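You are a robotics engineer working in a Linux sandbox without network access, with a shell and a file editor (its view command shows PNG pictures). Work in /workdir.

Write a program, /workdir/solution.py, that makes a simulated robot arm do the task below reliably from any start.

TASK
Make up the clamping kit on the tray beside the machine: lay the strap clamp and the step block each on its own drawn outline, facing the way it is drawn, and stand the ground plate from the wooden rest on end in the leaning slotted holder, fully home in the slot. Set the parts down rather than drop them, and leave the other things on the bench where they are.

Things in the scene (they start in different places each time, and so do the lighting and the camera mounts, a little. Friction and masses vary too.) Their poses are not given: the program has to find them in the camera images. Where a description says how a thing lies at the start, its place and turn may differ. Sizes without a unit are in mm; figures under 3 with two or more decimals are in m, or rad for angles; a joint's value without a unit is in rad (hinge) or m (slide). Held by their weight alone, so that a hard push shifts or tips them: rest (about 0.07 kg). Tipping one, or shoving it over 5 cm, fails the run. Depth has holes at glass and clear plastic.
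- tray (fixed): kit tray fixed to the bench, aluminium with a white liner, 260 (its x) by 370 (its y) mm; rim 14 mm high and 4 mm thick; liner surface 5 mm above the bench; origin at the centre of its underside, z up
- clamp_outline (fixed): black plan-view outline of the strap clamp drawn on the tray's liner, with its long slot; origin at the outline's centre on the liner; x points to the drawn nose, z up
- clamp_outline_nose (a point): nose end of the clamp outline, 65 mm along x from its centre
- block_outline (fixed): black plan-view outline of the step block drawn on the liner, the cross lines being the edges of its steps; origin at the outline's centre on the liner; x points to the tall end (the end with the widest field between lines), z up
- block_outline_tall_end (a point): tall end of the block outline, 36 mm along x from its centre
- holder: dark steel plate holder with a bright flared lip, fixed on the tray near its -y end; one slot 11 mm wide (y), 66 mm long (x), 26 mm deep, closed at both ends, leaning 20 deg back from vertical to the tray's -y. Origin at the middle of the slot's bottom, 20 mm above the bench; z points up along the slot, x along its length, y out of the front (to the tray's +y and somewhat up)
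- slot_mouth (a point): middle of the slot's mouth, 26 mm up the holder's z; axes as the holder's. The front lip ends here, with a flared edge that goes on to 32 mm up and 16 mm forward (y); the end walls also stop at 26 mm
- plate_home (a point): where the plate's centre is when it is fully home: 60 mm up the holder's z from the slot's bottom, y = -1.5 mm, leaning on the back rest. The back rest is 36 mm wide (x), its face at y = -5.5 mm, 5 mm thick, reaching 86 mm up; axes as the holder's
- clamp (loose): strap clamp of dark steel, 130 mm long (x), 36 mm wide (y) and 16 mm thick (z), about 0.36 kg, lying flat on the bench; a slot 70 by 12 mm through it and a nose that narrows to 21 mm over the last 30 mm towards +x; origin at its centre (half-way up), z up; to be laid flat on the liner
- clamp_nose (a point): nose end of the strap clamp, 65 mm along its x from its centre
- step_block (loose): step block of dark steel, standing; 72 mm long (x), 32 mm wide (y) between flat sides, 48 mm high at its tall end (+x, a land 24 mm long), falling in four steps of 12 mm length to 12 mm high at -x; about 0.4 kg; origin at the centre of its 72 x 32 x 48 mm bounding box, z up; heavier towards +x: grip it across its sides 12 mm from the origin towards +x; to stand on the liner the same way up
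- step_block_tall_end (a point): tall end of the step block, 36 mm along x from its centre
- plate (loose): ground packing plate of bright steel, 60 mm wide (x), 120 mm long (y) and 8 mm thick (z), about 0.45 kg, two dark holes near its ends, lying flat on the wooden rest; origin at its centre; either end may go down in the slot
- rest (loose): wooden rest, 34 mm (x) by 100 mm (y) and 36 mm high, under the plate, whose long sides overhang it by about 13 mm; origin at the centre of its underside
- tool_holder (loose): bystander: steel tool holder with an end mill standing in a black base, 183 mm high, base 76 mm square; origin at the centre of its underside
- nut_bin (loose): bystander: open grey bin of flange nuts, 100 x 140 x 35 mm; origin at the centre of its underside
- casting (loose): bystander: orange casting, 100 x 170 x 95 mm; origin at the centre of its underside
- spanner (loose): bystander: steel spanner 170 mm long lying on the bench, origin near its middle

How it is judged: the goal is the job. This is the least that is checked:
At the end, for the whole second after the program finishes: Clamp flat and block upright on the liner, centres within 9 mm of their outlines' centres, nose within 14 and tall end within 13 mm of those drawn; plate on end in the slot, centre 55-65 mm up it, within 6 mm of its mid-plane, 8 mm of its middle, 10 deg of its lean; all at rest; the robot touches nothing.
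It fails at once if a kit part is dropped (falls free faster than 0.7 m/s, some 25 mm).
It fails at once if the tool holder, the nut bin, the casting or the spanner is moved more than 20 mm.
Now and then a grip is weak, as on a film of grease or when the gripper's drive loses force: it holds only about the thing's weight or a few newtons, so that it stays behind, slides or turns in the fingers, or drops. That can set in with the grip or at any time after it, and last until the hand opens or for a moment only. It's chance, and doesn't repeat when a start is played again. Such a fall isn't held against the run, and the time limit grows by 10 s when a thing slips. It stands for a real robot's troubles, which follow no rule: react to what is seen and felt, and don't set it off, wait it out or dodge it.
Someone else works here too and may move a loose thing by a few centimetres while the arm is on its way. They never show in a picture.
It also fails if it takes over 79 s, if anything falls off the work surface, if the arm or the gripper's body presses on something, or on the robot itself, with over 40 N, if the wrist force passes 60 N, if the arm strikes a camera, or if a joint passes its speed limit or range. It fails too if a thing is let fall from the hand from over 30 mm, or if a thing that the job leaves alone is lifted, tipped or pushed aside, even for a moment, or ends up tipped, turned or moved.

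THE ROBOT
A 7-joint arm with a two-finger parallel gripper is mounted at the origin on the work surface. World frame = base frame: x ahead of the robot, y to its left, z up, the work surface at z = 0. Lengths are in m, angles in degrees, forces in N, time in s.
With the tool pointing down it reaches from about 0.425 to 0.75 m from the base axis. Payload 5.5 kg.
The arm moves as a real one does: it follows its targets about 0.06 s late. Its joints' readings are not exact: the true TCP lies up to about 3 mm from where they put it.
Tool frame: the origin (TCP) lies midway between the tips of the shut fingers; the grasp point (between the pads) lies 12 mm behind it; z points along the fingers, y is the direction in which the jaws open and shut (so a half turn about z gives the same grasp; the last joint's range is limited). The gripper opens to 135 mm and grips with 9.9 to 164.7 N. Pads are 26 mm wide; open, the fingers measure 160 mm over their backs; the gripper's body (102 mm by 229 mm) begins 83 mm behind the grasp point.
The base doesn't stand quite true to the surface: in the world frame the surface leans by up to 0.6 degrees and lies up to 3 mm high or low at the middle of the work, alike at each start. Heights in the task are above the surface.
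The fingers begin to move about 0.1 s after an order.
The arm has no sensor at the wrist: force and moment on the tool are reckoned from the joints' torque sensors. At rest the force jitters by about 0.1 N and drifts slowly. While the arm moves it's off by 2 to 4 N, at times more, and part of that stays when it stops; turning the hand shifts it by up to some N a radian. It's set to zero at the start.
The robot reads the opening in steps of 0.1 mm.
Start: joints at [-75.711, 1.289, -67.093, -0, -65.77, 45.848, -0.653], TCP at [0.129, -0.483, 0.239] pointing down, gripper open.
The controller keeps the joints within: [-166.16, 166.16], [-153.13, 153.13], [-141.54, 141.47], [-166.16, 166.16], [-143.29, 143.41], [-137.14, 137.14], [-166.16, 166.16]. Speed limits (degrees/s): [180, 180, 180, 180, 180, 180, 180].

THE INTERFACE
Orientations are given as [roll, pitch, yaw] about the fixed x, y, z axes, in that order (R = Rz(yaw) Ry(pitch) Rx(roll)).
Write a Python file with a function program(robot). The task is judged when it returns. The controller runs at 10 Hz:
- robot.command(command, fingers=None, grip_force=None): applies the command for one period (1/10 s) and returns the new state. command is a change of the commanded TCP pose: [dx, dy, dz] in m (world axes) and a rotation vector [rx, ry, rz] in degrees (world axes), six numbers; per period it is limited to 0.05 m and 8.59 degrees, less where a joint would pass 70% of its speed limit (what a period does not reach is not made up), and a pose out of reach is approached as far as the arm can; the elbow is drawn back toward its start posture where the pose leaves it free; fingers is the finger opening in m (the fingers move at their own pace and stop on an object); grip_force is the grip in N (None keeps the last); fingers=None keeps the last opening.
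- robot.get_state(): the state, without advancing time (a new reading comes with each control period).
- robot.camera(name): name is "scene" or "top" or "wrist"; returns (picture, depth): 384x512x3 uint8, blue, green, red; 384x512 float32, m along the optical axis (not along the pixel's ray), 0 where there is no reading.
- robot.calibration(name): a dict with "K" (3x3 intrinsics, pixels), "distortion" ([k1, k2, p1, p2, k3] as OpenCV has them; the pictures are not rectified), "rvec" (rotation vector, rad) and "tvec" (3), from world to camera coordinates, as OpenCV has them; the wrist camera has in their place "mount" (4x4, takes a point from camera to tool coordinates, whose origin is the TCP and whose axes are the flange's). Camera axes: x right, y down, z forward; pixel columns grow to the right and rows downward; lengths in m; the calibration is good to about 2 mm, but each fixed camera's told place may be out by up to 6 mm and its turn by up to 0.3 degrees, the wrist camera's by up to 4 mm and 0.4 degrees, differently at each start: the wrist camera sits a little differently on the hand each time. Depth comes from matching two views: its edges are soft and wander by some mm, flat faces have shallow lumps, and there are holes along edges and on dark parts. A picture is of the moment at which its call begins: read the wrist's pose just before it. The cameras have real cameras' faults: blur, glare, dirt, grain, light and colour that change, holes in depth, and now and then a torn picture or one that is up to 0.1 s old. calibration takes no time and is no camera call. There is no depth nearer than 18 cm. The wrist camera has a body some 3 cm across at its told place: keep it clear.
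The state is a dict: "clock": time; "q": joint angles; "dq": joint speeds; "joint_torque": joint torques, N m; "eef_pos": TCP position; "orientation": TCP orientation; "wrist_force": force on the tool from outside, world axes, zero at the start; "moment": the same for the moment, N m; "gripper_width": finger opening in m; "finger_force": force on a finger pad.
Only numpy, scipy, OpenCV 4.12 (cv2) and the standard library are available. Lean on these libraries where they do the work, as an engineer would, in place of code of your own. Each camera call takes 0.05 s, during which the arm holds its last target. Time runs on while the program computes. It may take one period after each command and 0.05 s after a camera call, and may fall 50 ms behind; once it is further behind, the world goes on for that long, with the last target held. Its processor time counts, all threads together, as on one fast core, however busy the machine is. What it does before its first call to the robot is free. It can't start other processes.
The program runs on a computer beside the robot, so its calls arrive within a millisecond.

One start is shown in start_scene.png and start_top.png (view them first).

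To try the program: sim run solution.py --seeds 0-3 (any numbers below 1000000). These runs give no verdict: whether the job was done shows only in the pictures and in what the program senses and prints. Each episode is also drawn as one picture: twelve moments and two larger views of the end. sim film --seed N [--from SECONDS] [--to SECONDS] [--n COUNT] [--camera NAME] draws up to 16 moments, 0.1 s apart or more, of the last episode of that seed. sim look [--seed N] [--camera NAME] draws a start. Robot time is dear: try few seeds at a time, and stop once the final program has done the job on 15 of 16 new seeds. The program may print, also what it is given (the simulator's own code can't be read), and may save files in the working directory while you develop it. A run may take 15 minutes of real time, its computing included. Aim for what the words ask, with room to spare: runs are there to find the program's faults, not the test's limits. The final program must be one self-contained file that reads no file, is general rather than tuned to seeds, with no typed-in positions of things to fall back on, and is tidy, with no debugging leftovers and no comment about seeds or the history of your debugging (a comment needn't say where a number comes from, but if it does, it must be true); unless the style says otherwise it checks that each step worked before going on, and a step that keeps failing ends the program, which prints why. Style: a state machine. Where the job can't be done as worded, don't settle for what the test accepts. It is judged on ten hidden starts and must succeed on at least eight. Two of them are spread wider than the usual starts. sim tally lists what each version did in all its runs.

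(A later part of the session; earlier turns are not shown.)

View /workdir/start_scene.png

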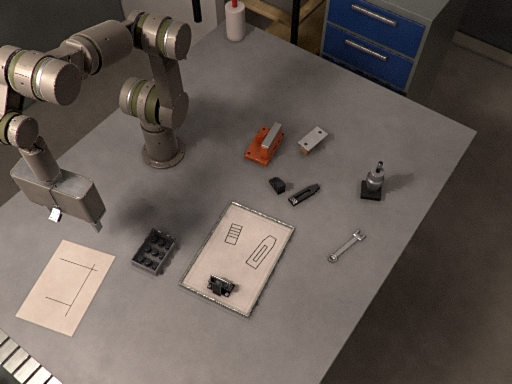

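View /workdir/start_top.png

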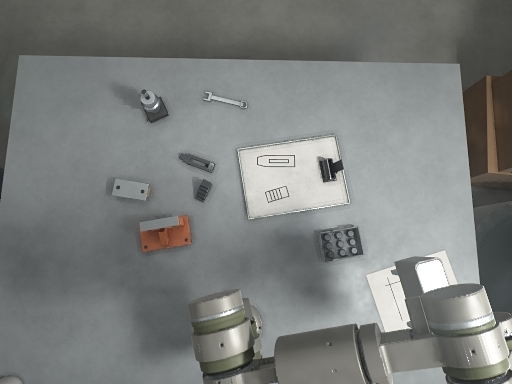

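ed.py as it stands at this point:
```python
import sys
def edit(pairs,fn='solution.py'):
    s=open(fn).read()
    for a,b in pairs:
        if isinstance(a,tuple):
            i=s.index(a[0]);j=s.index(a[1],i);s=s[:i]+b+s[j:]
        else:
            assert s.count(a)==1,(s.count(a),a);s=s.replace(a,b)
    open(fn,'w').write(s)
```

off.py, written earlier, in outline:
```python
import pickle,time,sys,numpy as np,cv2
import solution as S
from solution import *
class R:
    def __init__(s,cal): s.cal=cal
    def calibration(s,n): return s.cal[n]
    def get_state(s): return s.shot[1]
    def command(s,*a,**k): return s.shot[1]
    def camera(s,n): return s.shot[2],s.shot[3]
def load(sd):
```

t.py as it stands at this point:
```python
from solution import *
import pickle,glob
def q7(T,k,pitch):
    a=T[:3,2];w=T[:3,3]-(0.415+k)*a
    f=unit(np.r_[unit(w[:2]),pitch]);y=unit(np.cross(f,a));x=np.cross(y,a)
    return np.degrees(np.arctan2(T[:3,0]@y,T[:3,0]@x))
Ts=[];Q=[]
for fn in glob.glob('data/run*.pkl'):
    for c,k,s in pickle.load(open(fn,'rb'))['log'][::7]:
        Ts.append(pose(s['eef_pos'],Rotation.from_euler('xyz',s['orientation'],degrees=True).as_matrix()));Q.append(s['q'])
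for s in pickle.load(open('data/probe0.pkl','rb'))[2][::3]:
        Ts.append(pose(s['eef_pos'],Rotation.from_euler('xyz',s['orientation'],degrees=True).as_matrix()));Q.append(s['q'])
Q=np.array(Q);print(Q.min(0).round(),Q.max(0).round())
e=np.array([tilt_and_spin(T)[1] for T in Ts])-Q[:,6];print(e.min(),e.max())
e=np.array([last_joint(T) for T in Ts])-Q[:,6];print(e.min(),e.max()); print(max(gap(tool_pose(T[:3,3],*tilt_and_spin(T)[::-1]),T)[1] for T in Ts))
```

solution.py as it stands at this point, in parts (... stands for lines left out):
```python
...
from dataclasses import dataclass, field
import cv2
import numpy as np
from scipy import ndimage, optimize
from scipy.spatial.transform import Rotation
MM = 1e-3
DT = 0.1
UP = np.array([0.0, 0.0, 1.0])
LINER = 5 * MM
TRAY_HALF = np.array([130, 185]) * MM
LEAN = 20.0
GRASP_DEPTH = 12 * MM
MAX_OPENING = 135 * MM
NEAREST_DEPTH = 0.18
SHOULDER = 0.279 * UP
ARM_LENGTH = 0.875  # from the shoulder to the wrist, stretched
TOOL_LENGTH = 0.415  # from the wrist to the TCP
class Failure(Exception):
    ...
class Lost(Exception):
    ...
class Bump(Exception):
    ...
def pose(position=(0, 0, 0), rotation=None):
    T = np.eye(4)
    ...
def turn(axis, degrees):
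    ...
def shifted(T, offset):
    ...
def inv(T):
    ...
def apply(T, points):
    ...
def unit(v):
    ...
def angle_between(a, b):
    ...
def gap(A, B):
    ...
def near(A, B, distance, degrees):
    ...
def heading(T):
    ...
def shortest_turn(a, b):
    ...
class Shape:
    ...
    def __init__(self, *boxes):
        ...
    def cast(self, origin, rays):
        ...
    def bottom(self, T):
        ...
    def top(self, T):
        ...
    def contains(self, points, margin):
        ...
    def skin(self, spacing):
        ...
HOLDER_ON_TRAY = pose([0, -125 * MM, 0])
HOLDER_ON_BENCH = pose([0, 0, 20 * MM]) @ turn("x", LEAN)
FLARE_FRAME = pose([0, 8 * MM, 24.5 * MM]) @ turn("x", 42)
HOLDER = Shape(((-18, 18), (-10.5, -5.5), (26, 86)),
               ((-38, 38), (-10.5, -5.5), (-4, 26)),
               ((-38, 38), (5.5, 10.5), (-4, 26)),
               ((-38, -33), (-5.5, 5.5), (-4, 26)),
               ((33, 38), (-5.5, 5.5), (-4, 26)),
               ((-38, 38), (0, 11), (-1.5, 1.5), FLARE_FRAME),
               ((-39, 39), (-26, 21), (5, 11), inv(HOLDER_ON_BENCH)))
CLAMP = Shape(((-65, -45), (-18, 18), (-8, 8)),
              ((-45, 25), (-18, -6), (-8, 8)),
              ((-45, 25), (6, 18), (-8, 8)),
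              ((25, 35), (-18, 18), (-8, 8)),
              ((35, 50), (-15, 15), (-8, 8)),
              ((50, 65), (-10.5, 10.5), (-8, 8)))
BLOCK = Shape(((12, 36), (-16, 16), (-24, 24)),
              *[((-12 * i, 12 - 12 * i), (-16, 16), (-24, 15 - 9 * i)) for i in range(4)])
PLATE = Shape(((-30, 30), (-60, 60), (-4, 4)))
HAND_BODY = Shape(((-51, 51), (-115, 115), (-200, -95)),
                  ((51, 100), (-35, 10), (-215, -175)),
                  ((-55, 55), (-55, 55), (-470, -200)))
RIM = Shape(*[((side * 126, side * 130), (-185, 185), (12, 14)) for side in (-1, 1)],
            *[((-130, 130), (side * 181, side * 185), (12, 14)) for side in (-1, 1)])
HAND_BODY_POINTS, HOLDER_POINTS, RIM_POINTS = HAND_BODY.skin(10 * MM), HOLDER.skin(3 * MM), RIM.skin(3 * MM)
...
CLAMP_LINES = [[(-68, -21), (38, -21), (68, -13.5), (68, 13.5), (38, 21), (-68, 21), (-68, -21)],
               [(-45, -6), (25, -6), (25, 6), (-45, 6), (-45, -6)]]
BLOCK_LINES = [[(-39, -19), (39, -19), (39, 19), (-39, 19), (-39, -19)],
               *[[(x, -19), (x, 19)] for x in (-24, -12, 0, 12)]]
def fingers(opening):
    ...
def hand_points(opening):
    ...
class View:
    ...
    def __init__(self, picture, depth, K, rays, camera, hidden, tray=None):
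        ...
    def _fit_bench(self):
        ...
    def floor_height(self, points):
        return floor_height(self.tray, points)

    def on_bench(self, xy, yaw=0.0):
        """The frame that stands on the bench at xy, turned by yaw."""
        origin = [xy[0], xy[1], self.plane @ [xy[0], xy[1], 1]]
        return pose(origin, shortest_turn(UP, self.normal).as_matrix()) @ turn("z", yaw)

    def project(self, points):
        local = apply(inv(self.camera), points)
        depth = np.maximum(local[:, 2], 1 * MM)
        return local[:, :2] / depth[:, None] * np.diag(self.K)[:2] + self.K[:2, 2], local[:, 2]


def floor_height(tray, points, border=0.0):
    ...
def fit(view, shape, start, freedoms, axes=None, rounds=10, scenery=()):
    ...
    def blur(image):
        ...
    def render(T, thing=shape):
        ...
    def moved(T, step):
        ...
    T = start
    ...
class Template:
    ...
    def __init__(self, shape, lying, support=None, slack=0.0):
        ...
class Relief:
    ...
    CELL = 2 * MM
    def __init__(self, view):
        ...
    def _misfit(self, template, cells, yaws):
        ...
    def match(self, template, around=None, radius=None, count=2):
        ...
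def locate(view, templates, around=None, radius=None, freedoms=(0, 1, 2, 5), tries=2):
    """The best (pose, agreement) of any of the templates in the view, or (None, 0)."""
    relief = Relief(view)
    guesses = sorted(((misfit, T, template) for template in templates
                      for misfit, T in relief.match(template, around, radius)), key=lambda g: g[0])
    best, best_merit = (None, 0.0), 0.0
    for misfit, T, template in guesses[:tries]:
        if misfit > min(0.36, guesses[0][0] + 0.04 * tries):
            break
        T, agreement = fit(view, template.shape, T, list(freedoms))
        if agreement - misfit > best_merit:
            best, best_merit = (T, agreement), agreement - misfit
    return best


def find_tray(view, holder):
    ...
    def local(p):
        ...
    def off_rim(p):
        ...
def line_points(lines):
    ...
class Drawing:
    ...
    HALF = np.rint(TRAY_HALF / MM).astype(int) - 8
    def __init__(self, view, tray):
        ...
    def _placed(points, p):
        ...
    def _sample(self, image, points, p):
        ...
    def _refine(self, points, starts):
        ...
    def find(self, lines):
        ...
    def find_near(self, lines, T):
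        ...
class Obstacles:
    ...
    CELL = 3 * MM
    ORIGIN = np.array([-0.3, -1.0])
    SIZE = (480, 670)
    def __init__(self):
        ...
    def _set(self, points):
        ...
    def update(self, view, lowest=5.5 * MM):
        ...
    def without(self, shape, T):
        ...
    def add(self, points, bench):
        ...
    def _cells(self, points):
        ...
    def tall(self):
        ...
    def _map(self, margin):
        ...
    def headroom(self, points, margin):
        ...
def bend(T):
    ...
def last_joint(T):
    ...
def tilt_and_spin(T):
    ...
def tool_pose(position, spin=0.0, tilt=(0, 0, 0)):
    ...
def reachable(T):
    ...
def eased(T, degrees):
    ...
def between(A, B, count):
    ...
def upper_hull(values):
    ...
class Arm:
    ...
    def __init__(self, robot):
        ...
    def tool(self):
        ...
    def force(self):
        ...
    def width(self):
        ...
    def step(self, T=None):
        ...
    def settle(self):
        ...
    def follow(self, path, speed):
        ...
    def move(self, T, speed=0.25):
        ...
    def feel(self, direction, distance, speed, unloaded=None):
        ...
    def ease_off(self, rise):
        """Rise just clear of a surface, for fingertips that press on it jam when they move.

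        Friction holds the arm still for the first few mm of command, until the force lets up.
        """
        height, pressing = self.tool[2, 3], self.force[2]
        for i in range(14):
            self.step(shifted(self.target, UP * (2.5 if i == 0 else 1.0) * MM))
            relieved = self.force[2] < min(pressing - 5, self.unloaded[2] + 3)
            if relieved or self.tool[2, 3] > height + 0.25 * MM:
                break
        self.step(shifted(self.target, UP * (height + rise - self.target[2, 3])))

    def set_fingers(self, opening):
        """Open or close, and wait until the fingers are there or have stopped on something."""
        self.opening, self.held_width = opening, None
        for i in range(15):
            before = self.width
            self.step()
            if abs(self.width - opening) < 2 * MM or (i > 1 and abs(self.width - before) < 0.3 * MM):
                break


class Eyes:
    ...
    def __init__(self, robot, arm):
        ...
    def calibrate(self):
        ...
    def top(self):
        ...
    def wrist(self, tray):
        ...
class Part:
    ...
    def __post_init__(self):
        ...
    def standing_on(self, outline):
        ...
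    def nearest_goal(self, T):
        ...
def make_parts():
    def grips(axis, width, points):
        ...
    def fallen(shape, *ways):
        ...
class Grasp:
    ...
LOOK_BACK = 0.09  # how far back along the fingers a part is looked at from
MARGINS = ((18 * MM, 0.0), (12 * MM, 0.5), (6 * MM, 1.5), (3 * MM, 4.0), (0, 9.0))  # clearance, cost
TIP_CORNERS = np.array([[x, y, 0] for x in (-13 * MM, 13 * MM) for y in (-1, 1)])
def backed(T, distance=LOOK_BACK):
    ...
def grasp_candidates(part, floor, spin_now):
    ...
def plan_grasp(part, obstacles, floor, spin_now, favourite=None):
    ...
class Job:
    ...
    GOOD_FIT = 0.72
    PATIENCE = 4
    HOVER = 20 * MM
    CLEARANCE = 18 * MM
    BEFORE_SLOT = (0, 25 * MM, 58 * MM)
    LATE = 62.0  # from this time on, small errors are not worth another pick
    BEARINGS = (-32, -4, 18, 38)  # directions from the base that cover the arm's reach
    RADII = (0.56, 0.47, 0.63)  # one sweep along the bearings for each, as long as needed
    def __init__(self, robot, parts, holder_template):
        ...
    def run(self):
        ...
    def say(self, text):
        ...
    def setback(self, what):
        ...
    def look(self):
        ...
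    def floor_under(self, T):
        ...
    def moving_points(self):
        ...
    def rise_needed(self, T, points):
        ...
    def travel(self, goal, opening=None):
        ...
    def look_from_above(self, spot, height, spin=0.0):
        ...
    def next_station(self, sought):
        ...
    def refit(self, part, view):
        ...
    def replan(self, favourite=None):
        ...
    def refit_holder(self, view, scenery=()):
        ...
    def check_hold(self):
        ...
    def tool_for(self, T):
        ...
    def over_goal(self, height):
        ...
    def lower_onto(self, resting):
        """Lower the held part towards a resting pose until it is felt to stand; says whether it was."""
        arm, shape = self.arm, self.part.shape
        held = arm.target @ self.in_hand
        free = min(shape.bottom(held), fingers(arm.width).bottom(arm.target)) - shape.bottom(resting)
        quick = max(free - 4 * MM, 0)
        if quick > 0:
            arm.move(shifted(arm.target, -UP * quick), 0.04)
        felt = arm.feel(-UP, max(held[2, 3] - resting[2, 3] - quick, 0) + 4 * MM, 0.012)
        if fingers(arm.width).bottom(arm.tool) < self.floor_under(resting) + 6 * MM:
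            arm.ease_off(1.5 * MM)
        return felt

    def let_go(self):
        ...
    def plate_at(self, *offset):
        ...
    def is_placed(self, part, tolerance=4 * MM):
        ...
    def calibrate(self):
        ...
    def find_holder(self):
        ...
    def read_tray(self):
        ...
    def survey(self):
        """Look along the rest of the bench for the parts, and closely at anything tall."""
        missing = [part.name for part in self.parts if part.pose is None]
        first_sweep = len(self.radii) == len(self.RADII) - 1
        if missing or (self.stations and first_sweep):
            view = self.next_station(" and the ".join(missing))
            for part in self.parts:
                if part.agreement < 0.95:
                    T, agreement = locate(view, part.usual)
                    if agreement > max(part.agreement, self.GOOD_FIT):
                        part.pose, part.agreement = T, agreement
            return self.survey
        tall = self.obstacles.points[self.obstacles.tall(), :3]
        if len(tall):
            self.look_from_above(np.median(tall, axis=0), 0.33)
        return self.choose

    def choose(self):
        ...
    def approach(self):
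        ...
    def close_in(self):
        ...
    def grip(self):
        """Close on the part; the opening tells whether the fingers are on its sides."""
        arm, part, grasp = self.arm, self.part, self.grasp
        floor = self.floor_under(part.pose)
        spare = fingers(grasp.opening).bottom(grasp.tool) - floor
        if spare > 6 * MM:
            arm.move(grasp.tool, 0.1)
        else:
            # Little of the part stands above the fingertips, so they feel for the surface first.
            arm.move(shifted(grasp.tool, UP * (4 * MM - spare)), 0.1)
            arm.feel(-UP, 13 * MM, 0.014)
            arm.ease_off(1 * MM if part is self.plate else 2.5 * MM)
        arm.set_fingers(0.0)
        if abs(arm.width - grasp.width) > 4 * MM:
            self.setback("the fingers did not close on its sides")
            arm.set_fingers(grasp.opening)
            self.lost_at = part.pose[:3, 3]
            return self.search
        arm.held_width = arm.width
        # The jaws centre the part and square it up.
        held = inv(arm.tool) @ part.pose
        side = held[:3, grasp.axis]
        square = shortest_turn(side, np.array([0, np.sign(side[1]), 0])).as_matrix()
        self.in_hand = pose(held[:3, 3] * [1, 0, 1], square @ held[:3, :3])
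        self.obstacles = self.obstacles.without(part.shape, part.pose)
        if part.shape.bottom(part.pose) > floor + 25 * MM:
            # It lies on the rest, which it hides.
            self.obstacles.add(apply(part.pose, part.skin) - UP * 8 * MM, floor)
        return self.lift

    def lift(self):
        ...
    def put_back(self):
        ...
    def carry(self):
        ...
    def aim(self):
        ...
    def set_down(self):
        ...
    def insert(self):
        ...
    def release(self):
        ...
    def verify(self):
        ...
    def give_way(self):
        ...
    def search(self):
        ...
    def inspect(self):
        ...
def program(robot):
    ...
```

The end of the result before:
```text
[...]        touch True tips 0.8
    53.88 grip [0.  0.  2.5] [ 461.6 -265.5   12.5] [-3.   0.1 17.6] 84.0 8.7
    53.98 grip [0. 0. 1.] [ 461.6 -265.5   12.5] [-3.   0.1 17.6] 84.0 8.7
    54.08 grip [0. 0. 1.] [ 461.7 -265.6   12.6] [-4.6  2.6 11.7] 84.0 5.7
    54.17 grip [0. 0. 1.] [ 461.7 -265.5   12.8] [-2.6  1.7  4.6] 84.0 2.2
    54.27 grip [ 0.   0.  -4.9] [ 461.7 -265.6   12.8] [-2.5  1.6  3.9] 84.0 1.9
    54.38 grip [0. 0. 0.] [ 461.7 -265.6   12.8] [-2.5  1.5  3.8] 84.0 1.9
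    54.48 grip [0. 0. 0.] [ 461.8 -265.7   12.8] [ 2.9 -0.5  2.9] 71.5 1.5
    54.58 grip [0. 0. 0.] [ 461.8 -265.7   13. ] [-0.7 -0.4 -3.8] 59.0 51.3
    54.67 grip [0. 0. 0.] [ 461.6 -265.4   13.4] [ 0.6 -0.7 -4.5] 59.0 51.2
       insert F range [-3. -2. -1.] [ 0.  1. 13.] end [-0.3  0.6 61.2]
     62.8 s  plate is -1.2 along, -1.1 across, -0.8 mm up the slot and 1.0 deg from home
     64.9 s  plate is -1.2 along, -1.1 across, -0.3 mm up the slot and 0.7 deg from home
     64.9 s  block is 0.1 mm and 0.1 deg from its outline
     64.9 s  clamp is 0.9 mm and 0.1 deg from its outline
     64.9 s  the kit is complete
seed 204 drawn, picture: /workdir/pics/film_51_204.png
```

```bash
cd /workdir; python3 - <<'E'
from ed import edit
edit([
(("        height, pressing = self.tool","    def set_fingers("),'''        height = self.tool[2, 3]
        for i in range(14):
            pressing = i == 0 or self.force[2] > self.unloaded[2] + 3
            self.step(shifted(self.target, UP * (2.5 if i == 0 else 1.0 if pressing else 0.2) * MM))
            if self.tool[2, 3] > height + rise:
                break
        self.step(shifted(self.target, UP * (self.tool[2, 3] + 0.5 * MM - self.target[2, 3])))

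'''),
("arm.ease_off(1 * MM if part is self.plate else 2.5 * MM)","arm.ease_off(0.25 * MM if part is self.plate else 0.7 * MM)"),
("arm.ease_off(1.5 * MM)","arm.ease_off(0.3 * MM)"),
])
E
cat > t.py <<'E'
from off import *
np.set_printoptions(suppress=True)
r=pickle.load(open('data/run204.pkl','rb'));sh=r['shots'];R_=R(r);R_.shot=sh[0];arm=Arm(R_);e=Eyes(R_,arm);e.calibrate();tray=r['ev'][-1][5]
parts=make_parts();o=Obstacles();R_.shot=sh[1];o.update(e.top(),.03);o.tray=tray;ims=[]
def show():
    m=o._map(0)[160:380,330:520];return cv2.resize(cv2.applyColorMap(np.uint8(np.clip(m/.12,0,1)*255),cv2.COLORMAP_TURBO)[::-1,::-1],None,fx=2.4,fy=2.4,interpolation=0)
ims.append(show())
for i,s in enumerate(sh):
    if i<2 or s[1]['clock']>42 or (8<s[1]['clock']<33): continue
    R_.shot=s;arm.state=s[1];v=e.wrist(tray);o.update(v);T,a=locate(v,parts[0].usual);print(i,s[1]['clock'],f(T),a)
    if i>4: ims.append(show())
cv2.imwrite('m.png',np.hstack([ims[0]]+ims[-4:]))
E
python3 t.py
```

View /workdir/m.png

```text
2 1.7 None 0.0
3 2.75 None 0.0
4 2.9 None 0.0
5 4.15 [417.  282.2  37.2 -91.4] 0.9795918367346939
6 5.3667 [450.9 312.2  38.2  -1.9] 1.0
7 6.4167 [452.2 314.3  38.9 177.4] 1.0
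8 7.8667 None 0.0
22 36.8667 [447.9 314.3  40.1 177.8] 0.9969887076537014
23 41.6167 [450.2 310.8  39.3 178.6] 0.9992418498862775
```

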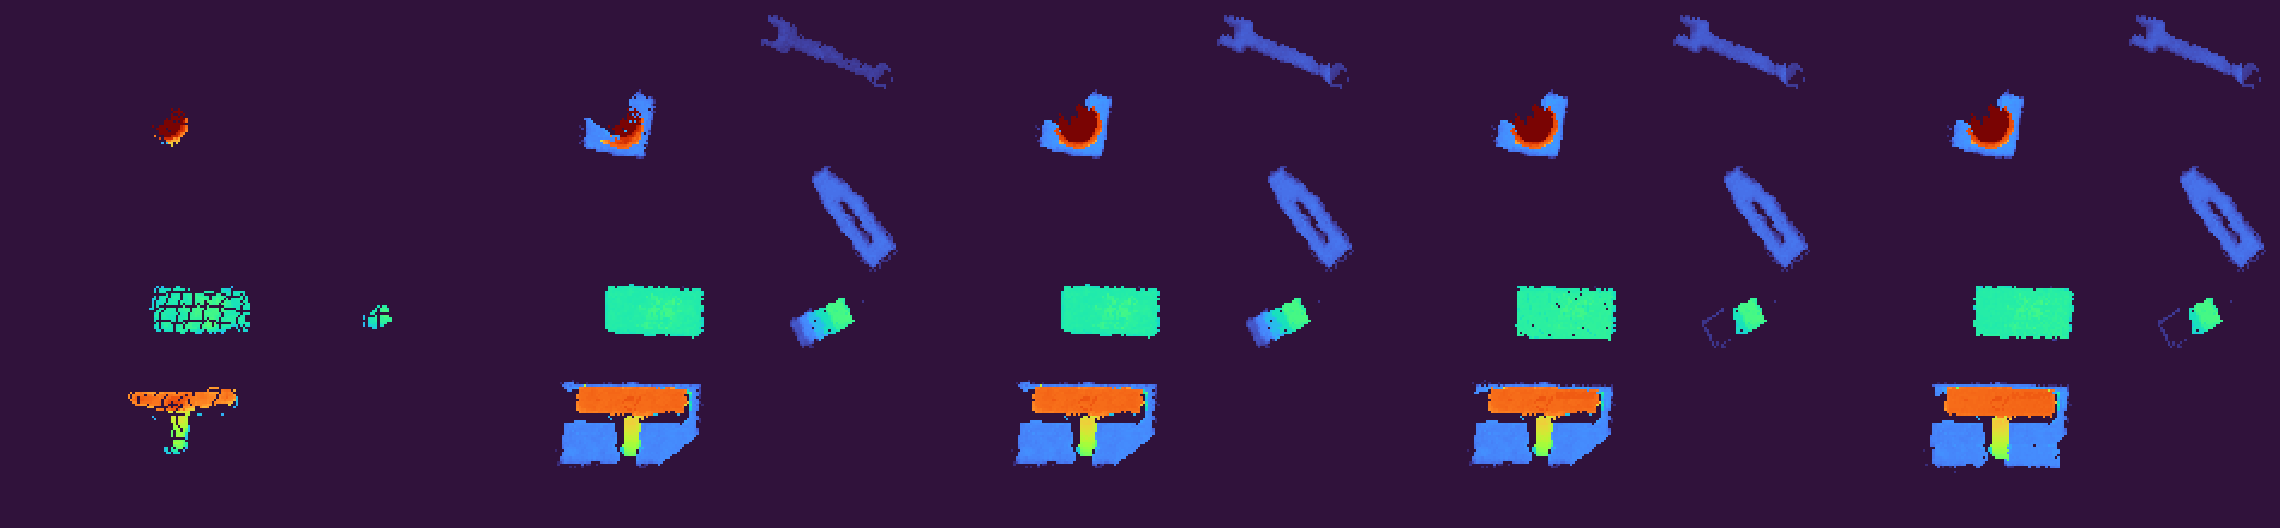

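```bash
cd /workdir; python3 - <<'E'
from ed import edit
edit([
("""        T, agreement = fit(view, template.shape, T, list(freedoms))
""","""        T, agreement = fit(view, template.shape, T, list(freedoms))
        # A glimpse of one corner fits many poses.
        agreement *= min(view.share_in_sight(apply(T, template.shape.skin(10 * MM))) / 0.9, 1)
"""),
("""    def project(self, points):""",'''    def share_in_sight(self, points):
        """The share of the points that lie in the picture and not behind the hand."""
        pixels = self.project(points)[0]
        return ndimage.map_coordinates((~self.hidden).astype(np.float32), pixels.T[::-1], order=0).mean()

    def project(self, points):'''),
("                if part.agreement < 0.95:","                if part.agreement < 0.97:"),
])
E
python3 t.py; sed -i 's/^TRACE=True/TRACE=False/' hook.py; sim run solution.py --seeds 201,202,204 | grep -v drawn; sim run solution.py --seeds 300-307 | grep -v drawn
```

```text
2 1.7 None 0.0
3 2.75 None 0.0
4 2.9 None 0.0
5 4.15 [417.  282.2  37.2 -91.4] 0.32892278
6 5.3667 [450.9 312.2  38.2  -1.9] 1.0
7 6.4167 [452.2 314.3  38.9 177.4] 1.0
8 7.8667 None 0.0
22 36.8667 [447.9 314.3  40.1 177.8] 0.9969887076537014
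23 41.6167 [450.2 310.8  39.3 178.6] 0.9992418498862775
seed 201: ran (48.02 s, 0.12 s of it while the program computed)
  peaks (forces smoothed over 0.04 s; joint_speed as a share of its limit): {'wrist_N': 14.86, 'joint_speed': 0.41}
  printed:
     21.1 s  plate is 1.4 along, -1.5 across, -0.7 mm up the slot and 0.4 deg from home
     31.0 s  block is 0.5 mm and 0.2 deg from its outline
     44.2 s  clamp is 1.9 mm and 0.2 deg from its outline
     46.7 s  plate is 1.2 along, -1.6 across, -0.1 mm up the slot and 1.1 deg from home
     46.7 s  block is 0.4 mm and 1.6 deg from its outline
     46.7 s  clamp is 1.6 mm and 0.1 deg from its outline
     46.7 s  the kit is complete
seed 202: ran (49.88 s, 0.18 s of it while the program computed)
  peaks (forces smoothed over 0.04 s; joint_speed as a share of its limit): {'wrist_N': 19.69, 'joint_speed': 0.47}
  printed:
     22.0 s  plate is 0.3 along, -1.1 across, -0.6 mm up the slot and 0.8 deg from home
     32.9 s  block is 0.4 mm and 0.5 deg from its outline
     46.0 s  clamp is 1.0 mm and 0.4 deg from its outline
     48.5 s  plate is 0.2 along, -1.3 across, -0.9 mm up the slot and 0.9 deg from home
     48.5 s  block is 1.0 mm and 0.0 deg from its outline
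     48.5 s  clamp is 1.1 mm and 0.1 deg from its outline
     48.5 s  the kit is complete
seed 204: ran (48.69 s, 0.19 s of it while the program computed)
  peaks (forces smoothed over 0.04 s; joint_speed as a share of its limit): {'wrist_N': 14.99, 'joint_speed': 0.52}
  printed:
     22.5 s  plate is 0.3 along, -1.3 across, 0.2 mm up the slot and 1.1 deg from home
     32.7 s  block is 0.7 mm and 1.2 deg from its outline
     45.5 s  clamp is 0.8 mm and 0.5 deg from its outline
     47.3 s  plate is 0.4 along, -1.0 across, -0.5 mm up the slot and 1.2 deg from home
     47.3 s  block is 0.8 mm and 0.2 deg from its outline
     47.3 s  clamp is 1.8 mm and 0.1 deg from its outline
     47.3 s  the kit is complete
3 run
seed 300: ran (50.92 s, 0.22 s of it while the program computed)
  peaks (forces smoothed over 0.04 s; joint_speed as a share of its limit): {'wrist_N': 17.24, 'joint_speed': 0.36}; upsets: ['clamp was moved 15 mm at 9.7 s']
  printed:
     22.6 s  plate is 1.4 along, -1.1 across, -0.2 mm up the slot and 1.1 deg from home
     32.6 s  block is 1.3 mm and 0.8 deg from its outline
     47.1 s  clamp is 1.4 mm and 0.3 deg from its outline
     49.6 s  plate is 1.5 along, -1.1 across, 0.2 mm up the slot and 1.4 deg from home
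     49.6 s  block is 0.8 mm and 1.2 deg from its outline
     49.6 s  clamp is 1.9 mm and 0.6 deg from its outline
     49.6 s  the kit is complete
seed 301: ran (53.87 s, 1.07 s of it while the program computed)
  peaks (forces smoothed over 0.04 s; joint_speed as a share of its limit): {'wrist_N': 19.84, 'joint_speed': 0.35}; upsets: ['clamp was moved 23 mm at 8.3 s']
  printed:
     21.5 s  plate is 0.0 along, -1.3 across, 0.3 mm up the slot and 1.0 deg from home
     25.9 s  block: it slides in the fingers
     36.2 s  block is 0.4 mm and 0.9 deg from its outline
     36.2 s  clamp: no grasp is clear and within reach
     50.5 s  clamp is 0.6 mm and 0.1 deg from its outline
     52.5 s  plate is 0.6 along, -1.2 across, -0.0 mm up the slot and 1.7 deg from home
     52.5 s  block is 0.8 mm and 0.2 deg from its outline
     52.5 s  clamp is 0.5 mm and 0.2 deg from its outline
     52.5 s  the kit is complete
seed 302: ran (59.35 s, 0.9 s of it while the program computed)
  peaks (forces smoothed over 0.04 s; joint_speed as a share of its limit): {'wrist_N': 34.16, 'joint_speed': 0.42}; upsets: ['clamp was moved 35 mm at 9.6 s']
  printed:
     22.6 s  plate is 1.3 along, -1.3 across, 0.1 mm up the slot and 0.9 deg from home
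     27.3 s  block: it slides in the fingers
     39.3 s  block is 0.8 mm and 0.7 deg from its outline
     55.1 s  clamp is 1.3 mm and 0.2 deg from its outline
     58.0 s  plate is 1.3 along, -1.4 across, 0.4 mm up the slot and 1.4 deg from home
     58.0 s  block is 0.7 mm and 0.9 deg from its outline
     58.0 s  clamp is 0.7 mm and 0.2 deg from its outline
     58.0 s  the kit is complete
seed 303: ran (50.63 s, 0.38 s of it while the program computed)
  peaks (forces smoothed over 0.04 s; joint_speed as a share of its limit): {'wrist_N': 32.52, 'joint_speed': 0.62}
  printed:
     18.8 s  block is 0.9 mm and 0.1 deg from its outline
     31.8 s  clamp is 1.1 mm and 0.5 deg from its outline
     47.3 s  plate is 0.5 along, -1.1 across, -0.3 mm up the slot and 0.3 deg from home
     49.3 s  plate is 0.3 along, -1.4 across, -1.0 mm up the slot and 0.4 deg from home
     49.3 s  block is 1.1 mm and 1.1 deg from its outline
     49.3 s  clamp is 0.7 mm and 0.7 deg from its outline
     49.3 s  the kit is complete
seed 304: ran (51.53 s, 0.17 s of it while the program computed)
  peaks (forces smoothed over 0.04 s; joint_speed as a share of its limit): {'wrist_N': 15.08, 'joint_speed': 0.39}
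  printed:
     22.5 s  plate is 1.2 along, -1.0 across, -1.3 mm up the slot and 0.9 deg from home
     34.1 s  block is 1.0 mm and 0.9 deg from its outline
     47.7 s  clamp is 1.7 mm and 0.2 deg from its outline
     50.2 s  plate is 1.4 along, -1.8 across, -2.7 mm up the slot and 2.8 deg from home
     50.2 s  block is 0.3 mm and 0.3 deg from its outline
     50.2 s  clamp is 1.3 mm and 0.1 deg from its outline
     50.2 s  the kit is complete
seed 305: ran (49.4 s, 0.55 s of it while the program computed)
  peaks (forces smoothed over 0.04 s; joint_speed as a share of its limit): {'wrist_N': 16.52, 'joint_speed': 0.43}; upsets: ['clamp was moved 32 mm at 8.2 s']
  printed:
     21.7 s  plate is -0.5 along, -0.9 across, -1.1 mm up the slot and 1.2 deg from home
     32.7 s  block is 1.1 mm and 0.2 deg from its outline
     46.1 s  clamp is 0.7 mm and 0.1 deg from its outline
     48.0 s  plate is -0.7 along, -1.2 across, -1.0 mm up the slot and 1.4 deg from home
     48.0 s  block is 1.1 mm and 0.2 deg from its outline
     48.0 s  clamp is 1.4 mm and 0.0 deg from its outline
     48.0 s  the kit is complete
seed 306: ran (59.43 s, 0.53 s of it while the program computed)
  peaks (forces smoothed over 0.04 s; joint_speed as a share of its limit): {'wrist_N': 29.64, 'joint_speed': 0.44}; upsets: ['clamp was moved 31 mm at 14.2 s']
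  printed:
     24.2 s  block is 0.9 mm and 0.8 deg from its outline
     40.4 s  clamp is 1.7 mm and 0.5 deg from its outline
     56.1 s  plate is 1.0 along, -0.9 across, -0.7 mm up the slot and 1.0 deg from home
     58.1 s  plate is 1.3 along, -1.0 across, -0.4 mm up the slot and 1.2 deg from home
     58.1 s  block is 0.5 mm and 0.4 deg from its outline
     58.1 s  clamp is 2.4 mm and 0.1 deg from its outline
     58.1 s  the kit is complete
seed 307: ran (50.78 s, 0.33 s of it while the program computed)
  peaks (forces smoothed over 0.04 s; joint_speed as a share of its limit): {'wrist_N': 22.93, 'joint_speed': 0.48}
  printed:
     22.5 s  plate is -0.0 along, -0.9 across, -1.1 mm up the slot and 1.3 deg from home
     33.7 s  block is 0.6 mm and 0.3 deg from its outline
     46.7 s  clamp is 1.4 mm and 0.2 deg from its outline
     49.4 s  plate is 0.5 along, -1.4 across, -0.5 mm up the slot and 2.3 deg from home
     49.4 s  block is 2.2 mm and 1.8 deg from its outline
     49.4 s  clamp is 2.6 mm and 0.4 deg from its outline
     49.4 s  the kit is complete
8 run
```

```bash
cd /workdir; sim run solution.py --seeds 308-315 | grep -v "drawn"; python3 - <<'E'
import cv2,glob,numpy as np,os
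o=[]
for s in range(300,316):
    fn=max(glob.glob(f'/workdir/pics/film_*_{s}.png'),key=os.path.getmtime);im=cv2.imread(fn)[675:1010,:600];im=cv2.resize(im,(500,280),interpolation=cv2.INTER_AREA);cv2.putText(im,str(s),(5,270),0,.7,(0,0,255),2);o.append(im)
cv2.imwrite('/workdir/m.png',np.vstack([np.hstack(o[i:i+4]) for i in range(0,16,4)]))
E
```

View /workdir/m.png

```text
seed 308: ran (56.44 s, 0.39 s of it while the program computed)
  peaks (forces smoothed over 0.04 s; joint_speed as a share of its limit): {'wrist_N': 25.88, 'joint_speed': 0.42}; upsets: ['clamp was moved 21 mm at 8.7 s']
  printed:
     22.0 s  plate is 0.3 along, -0.9 across, -1.1 mm up the slot and 1.2 deg from home
     26.5 s  block: it slides in the fingers
     37.0 s  block is 0.5 mm and 0.1 deg from its outline
     37.0 s  clamp: no grasp is clear and within reach
     52.4 s  clamp is 0.6 mm and 0.6 deg from its outline
     55.1 s  plate is 0.6 along, -1.1 across, -1.4 mm up the slot and 1.5 deg from home
     55.1 s  block is 0.5 mm and 0.1 deg from its outline
     55.1 s  clamp is 0.3 mm and 0.4 deg from its outline
     55.1 s  the kit is complete
seed 309: ran (53.57 s, 0.12 s of it while the program computed)
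  peaks (forces smoothed over 0.04 s; joint_speed as a share of its limit): {'wrist_N': 15.09, 'joint_speed': 0.55}
  printed:
     12.8 s  plate: the part slipped out of the fingers
     26.4 s  plate is 0.7 along, -1.3 across, -1.0 mm up the slot and 0.8 deg from home
     38.0 s  block is 0.8 mm and 1.0 deg from its outline
     50.4 s  clamp is 0.9 mm and 0.3 deg from its outline
     52.2 s  plate is -0.1 along, -0.6 across, -0.7 mm up the slot and 1.5 deg from home
     52.2 s  block is 0.6 mm and 0.4 deg from its outline
     52.2 s  clamp is 1.5 mm and 0.5 deg from its outline
     52.2 s  the kit is complete
seed 310: ran (48.92 s, 0.12 s of it while the program computed)
  peaks (forces smoothed over 0.04 s; joint_speed as a share of its limit): {'wrist_N': 26.34, 'joint_speed': 0.57}
  printed:
     21.0 s  plate is 1.2 along, -0.9 across, -0.0 mm up the slot and 1.3 deg from home
     33.3 s  block is 0.4 mm and 0.3 deg from its outline
     45.8 s  clamp is 0.8 mm and 0.3 deg from its outline
     47.6 s  plate is 0.5 along, -1.1 across, 0.1 mm up the slot and 2.1 deg from home
     47.6 s  block is 1.1 mm and 0.7 deg from its outline
     47.6 s  clamp is 0.7 mm and 0.2 deg from its outline
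     47.6 s  the kit is complete
seed 311: ran (48.02 s, 0.12 s of it while the program computed)
  peaks (forces smoothed over 0.04 s; joint_speed as a share of its limit): {'wrist_N': 16.73, 'joint_speed': 0.5}
  printed:
     21.6 s  plate is 0.6 along, -0.8 across, -0.3 mm up the slot and 1.2 deg from home
     32.0 s  block is 0.3 mm and 0.9 deg from its outline
     44.5 s  clamp is 1.2 mm and 0.3 deg from its outline
     46.7 s  plate is -0.0 along, -1.1 across, -0.2 mm up the slot and 1.6 deg from home
     46.7 s  block is 0.3 mm and 0.2 deg from its outline
     46.7 s  clamp is 0.6 mm and 0.3 deg from its outline
     46.7 s  the kit is complete
seed 312: ran (48.06 s, 2.91 s of it while the program computed)
  peaks (forces smoothed over 0.04 s; joint_speed as a share of its limit): {'wrist_N': 17.37, 'joint_speed': 0.55}; upsets: ['clamp was moved 31 mm at 9.1 s']
  printed:
     18.8 s  block is 0.6 mm and 0.1 deg from its outline
     34.0 s  clamp is 1.6 mm and 0.7 deg from its outline
     40.4 s  plate: the part slipped out of the fingers
     42.2 s  plate: no grasp is clear and within reach
     44.4 s  plate: no grasp is clear and within reach
     45.2 s  plate: no grasp is clear and within reach
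     45.7 s  plate: no grasp is clear and within reach
     46.3 s  plate: no grasp is clear and within reach
    Giving up: plate: no grasp is clear and within reach, 5 times
seed 313: ran (56.35 s, 0.15 s of it while the program computed)
  peaks (forces smoothed over 0.04 s; joint_speed as a share of its limit): {'wrist_N': 22.6, 'joint_speed': 0.38}; upsets: ['clamp was moved 16 mm at 14.4 s']
  printed:
     28.1 s  plate is 0.0 along, -1.1 across, -0.6 mm up the slot and 0.7 deg from home
     38.8 s  block is 1.0 mm and 0.7 deg from its outline
     52.5 s  clamp is 1.6 mm and 0.5 deg from its outline
     55.0 s  plate is 0.2 along, -1.0 across, -0.7 mm up the slot and 0.9 deg from home
     55.0 s  block is 1.7 mm and 0.1 deg from its outline
     55.0 s  clamp is 1.4 mm and 0.2 deg from its outline
     55.0 s  the kit is complete
seed 314: ran (52.11 s, 0.51 s of it while the program computed)
  peaks (forces smoothed over 0.04 s; joint_speed as a share of its limit): {'wrist_N': 13.33, 'joint_speed': 0.45}; upsets: ['clamp was moved 18 mm at 8.9 s']
  printed:
     15.0 s  block: its outline is unclear from here, so the first reading stands
     19.0 s  block is 1.2 mm and 0.2 deg from its outline
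     33.5 s  clamp is 1.6 mm and 0.3 deg from its outline
     48.9 s  plate is 0.7 along, -0.9 across, -0.7 mm up the slot and 1.1 deg from home
     50.8 s  plate is 0.9 along, -1.4 across, -1.5 mm up the slot and 1.5 deg from home
     50.8 s  block is 1.7 mm and 0.3 deg from its outline
     50.8 s  clamp is 1.2 mm and 0.6 deg from its outline
     50.8 s  the kit is complete
seed 315: ran (49.91 s, 0.36 s of it while the program computed)
  peaks (forces smoothed over 0.04 s; joint_speed as a share of its limit): {'wrist_N': 17.34, 'joint_speed': 0.44}
  printed:
     22.4 s  plate is 0.3 along, -0.6 across, -1.8 mm up the slot and 1.0 deg from home
     36.1 s  clamp is 1.2 mm and 0.1 deg from its outline
     47.0 s  block is 0.7 mm and 0.2 deg from its outline
     48.6 s  plate is 0.8 along, -1.8 across, -2.5 mm up the slot and 1.4 deg from home
     48.6 s  block is 1.7 mm and 0.2 deg from its outline
     48.6 s  clamp is 1.8 mm and 0.6 deg from its outline
     48.6 s  the kit is complete
8 run
```

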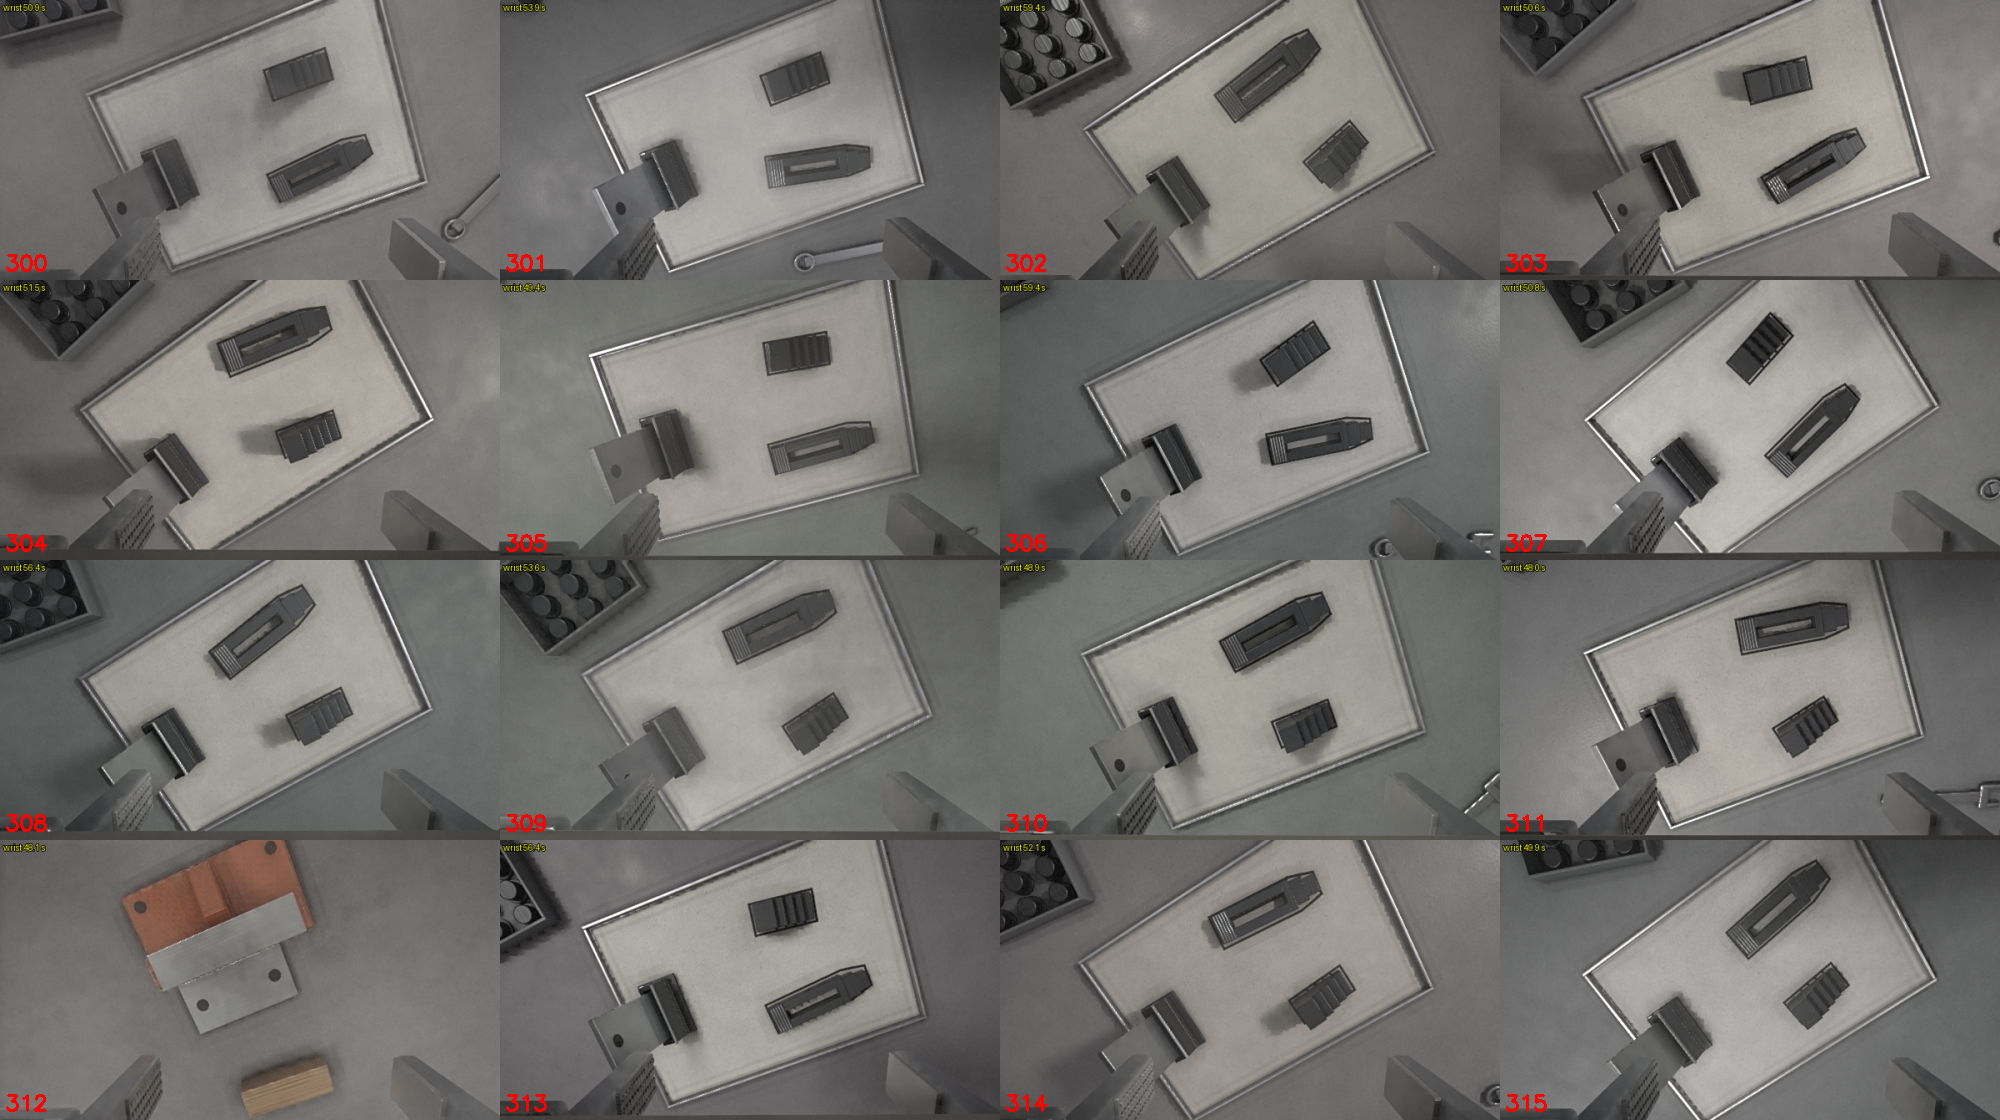

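```bash
cd /workdir; sim film --seed 312 --from 37.6 --to 41 --n 16 --camera wrist; cp pics/$(ls -t pics | head -1) m1.png; sim film --seed 312 --from 37.6 --to 43 --n 12 --camera scene; cp pics/$(ls -t pics | head -1) m2.png; sim tally solution.py | tail -30
```

View /workdir/m1.png

View /workdir/m2.png

```text
picture: /workdir/pics/part_4_312.png
picture: /workdir/pics/part_5_312.png
versions 1-8: 28 runs
version 9, dev.py: 3 runs, on seeds 100,104-105; peak wrist force 62 N, highest fall 48 mm, largest shift of a thing to be left alone 0 mm
version 10, dev.py: 3 runs, on seeds 100,104-105; peak wrist force 29 N, highest fall 53 mm, largest shift of a thing to be left alone 0 mm
version 11, dev.py: 1 runs, on seeds 108; peak wrist force 14 N, highest fall 5 mm, largest shift of a thing to be left alone 0 mm
version 12, dev.py: 2 runs, on seeds 100,109; peak wrist force 29 N, highest fall 51 mm, largest shift of a thing to be left alone 0 mm
version 13, dev.py: 1 runs, on seeds 108; peak wrist force 18 N, highest fall 24 mm, largest shift of a thing to be left alone 0 mm
version 14, dev.py: 1 runs, on seeds 108; peak wrist force 19 N, highest fall 63 mm, largest shift of a thing to be left alone 0 mm
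version 15, dev.py: 1 runs, on seeds 108; peak wrist force 28 N, highest fall 49 mm, largest shift of a thing to be left alone 0 mm
version 16, solution.py: 8 runs, on seeds 200-207; peak wrist force 64 N, highest fall 6 mm, largest shift of a thing to be left alone 0 mm
version 17, dev.py: 1 runs, on seeds 204; peak wrist force 62 N, highest fall 0 mm, largest shift of a thing to be left alone 0 mm
version 18, dev.py: 1 runs, on seeds 204; peak wrist force 40 N, highest fall 48 mm, largest shift of a thing to be left alone 0 mm
version 19, dev.py: 1 runs, on seeds 204; peak wrist force 18 N, highest fall 60 mm, largest shift of a thing to be left alone 0 mm
version 20, solution.py as it stands: 19 runs, on seeds 201-202,204,300-315; peak wrist force 34 N, highest fall 3 mm, largest shift of a thing to be left alone 94 mm
```

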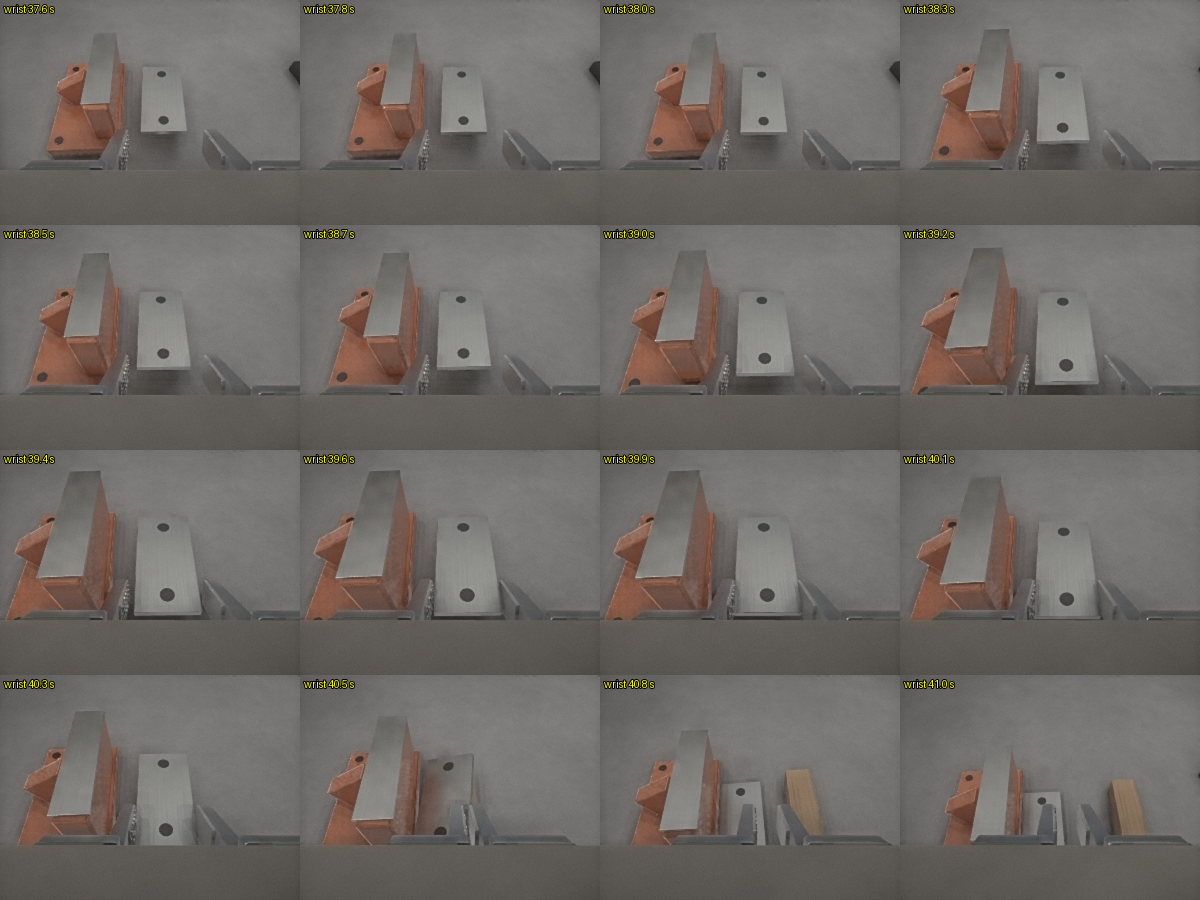

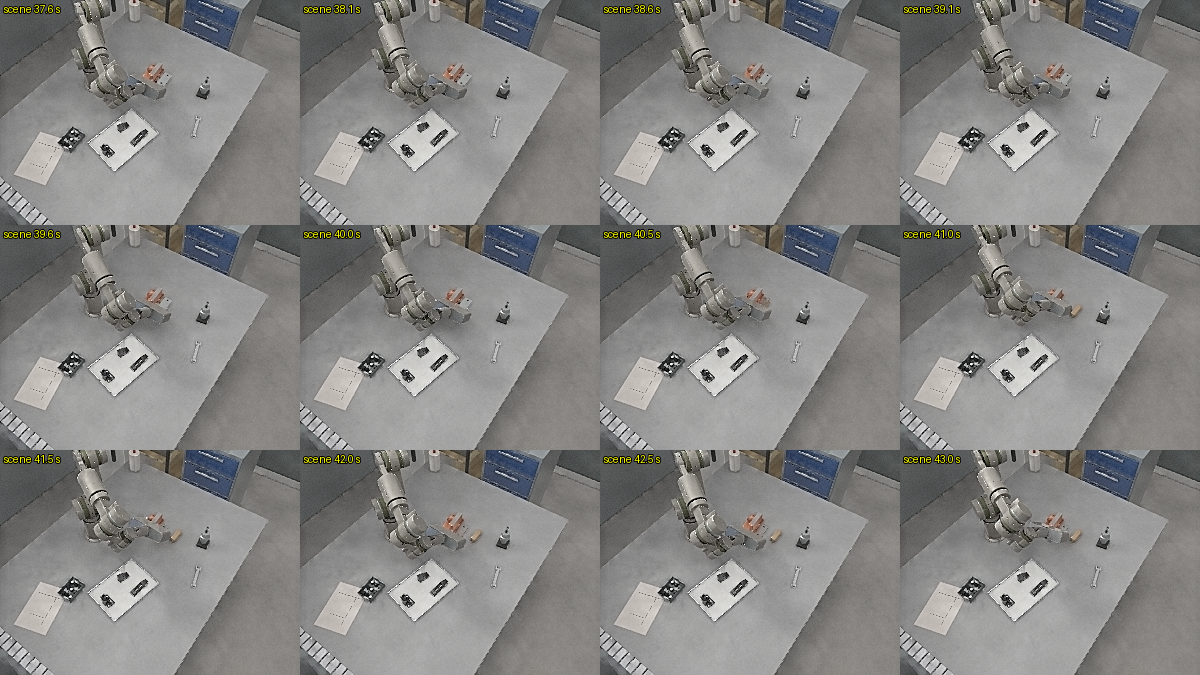

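```bash
cd /workdir && sim tally | tail -60; python3 -m py_compile solution.py && echo compiled; wc -l solution.py; grep -nE "^import|^from|open\(|pickle|seed|debug|TODO|imwrite" solution.py; grep -n "#" solution.py | head -150
```

```text
versions 1-8: 28 runs
version 9, dev.py: 3 runs, on seeds 100,104-105; peak wrist force 62 N, highest fall 48 mm, largest shift of a thing to be left alone 0 mm
version 10, dev.py: 3 runs, on seeds 100,104-105; peak wrist force 29 N, highest fall 53 mm, largest shift of a thing to be left alone 0 mm
version 11, dev.py: 1 runs, on seeds 108; peak wrist force 14 N, highest fall 5 mm, largest shift of a thing to be left alone 0 mm
version 12, dev.py: 2 runs, on seeds 100,109; peak wrist force 29 N, highest fall 51 mm, largest shift of a thing to be left alone 0 mm
version 13, dev.py: 1 runs, on seeds 108; peak wrist force 18 N, highest fall 24 mm, largest shift of a thing to be left alone 0 mm
version 14, dev.py: 1 runs, on seeds 108; peak wrist force 19 N, highest fall 63 mm, largest shift of a thing to be left alone 0 mm
version 15, dev.py: 1 runs, on seeds 108; peak wrist force 28 N, highest fall 49 mm, largest shift of a thing to be left alone 0 mm
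version 16, solution.py: 8 runs, on seeds 200-207; peak wrist force 64 N, highest fall 6 mm, largest shift of a thing to be left alone 0 mm
version 17, dev.py: 1 runs, on seeds 204; peak wrist force 62 N, highest fall 0 mm, largest shift of a thing to be left alone 0 mm
version 18, dev.py: 1 runs, on seeds 204; peak wrist force 40 N, highest fall 48 mm, largest shift of a thing to be left alone 0 mm
version 19, dev.py: 1 runs, on seeds 204; peak wrist force 18 N, highest fall 60 mm, largest shift of a thing to be left alone 0 mm
version 20, solution.py as it stands: 19 runs, on seeds 201-202,204,300-315; peak wrist force 34 N, highest fall 3 mm, largest shift of a thing to be left alone 94 mm
compiled
1486 solution.py
13:from dataclasses import dataclass, field
15:import cv2
16:import numpy as np
17:from scipy import ndimage, optimize
18:from scipy.spatial.transform import Rotation
30:ARM_LENGTH = 0.875  # from the shoulder to the wrist, stretched
31:TOOL_LENGTH = 0.415  # from the wrist to the TCP
46:# ---------------------------------------------------------------------------------- geometry
145:# The spot under the holder's origin, the holder's frame as seen from there, and its flare's frame.
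172:# The outlines run 3 mm outside the parts' edges.
190:# -------------------------------------------------------------------------------- perception
201:        # Points on soft depth edges lie in mid-air and are not solid.
320:    # A shape sunk into the floor would agree with any empty patch of it.
420:        # A glimpse of one corner fits many poses.
526:        self.points = np.zeros((0, 4))  # x, y, z and height above the bench
564:            # The thin end mill may not show in depth, so the tool holder gets its full height.
579:# ------------------------------------------------------------------------------------ motion
650:        self.unloaded = self.force  # the force reading before the last contact
651:        self.adrift = False  # whether the controller may have cut a command short
731:                # The servo winds up against a stop, so the target is taken back to the tool.
817:# ---------------------------------------------------------------------------- parts and grasps
823:    symmetries: list  # turns that leave the shape as it is
824:    grips: list  # (jaw axis, width, grasp point, cost) in the part's frame
825:    usual: list  # templates of how it lies at the start
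826:    fallen: list  # templates of how it may lie after a fall
827:    lines: list = None  # its outline, if it goes on one
828:    goal: np.ndarray = None  # where it belongs, as last measured
829:    overview_goal: np.ndarray = None  # the same, as measured from above the tray
883:LOOK_BACK = 0.09  # how far back along the fingers a part is looked at from
884:MARGINS = ((18 * MM, 0.0), (12 * MM, 0.5), (6 * MM, 1.5), (3 * MM, 4.0), (0, 9.0))  # clearance, cost
917:                        # The camera must face the front of the holder, the fingers clear its mouth.
927:                        # Let go nearly upright, it rocks onto its base and can be placed afresh.
966:# ------------------------------------------------------------------------------------ the job
975:    LATE = 62.0  # from this time on, small errors are not worth another pick
976:    BEARINGS = (-32, -4, 18, 38)  # directions from the base that cover the arm's reach
977:    RADII = (0.56, 0.47, 0.63)  # one sweep along the bearings for each, as long as needed
1013:    # Helpers shared by the states.
1020:                # Thin walls hardly show in depth, so what is known of them is put back in.
1183:    # States.
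1294:            # Little of the part stands above the fingertips, so they feel for the surface first.
1305:        # The jaws centre the part and square it up.
1312:            # It lies on the rest, which it hides.
1386:        # Aim a little to the front, where the flare guides, and to either side on further tries.
1406:        # Draw back to where the camera has the whole part in view.
```

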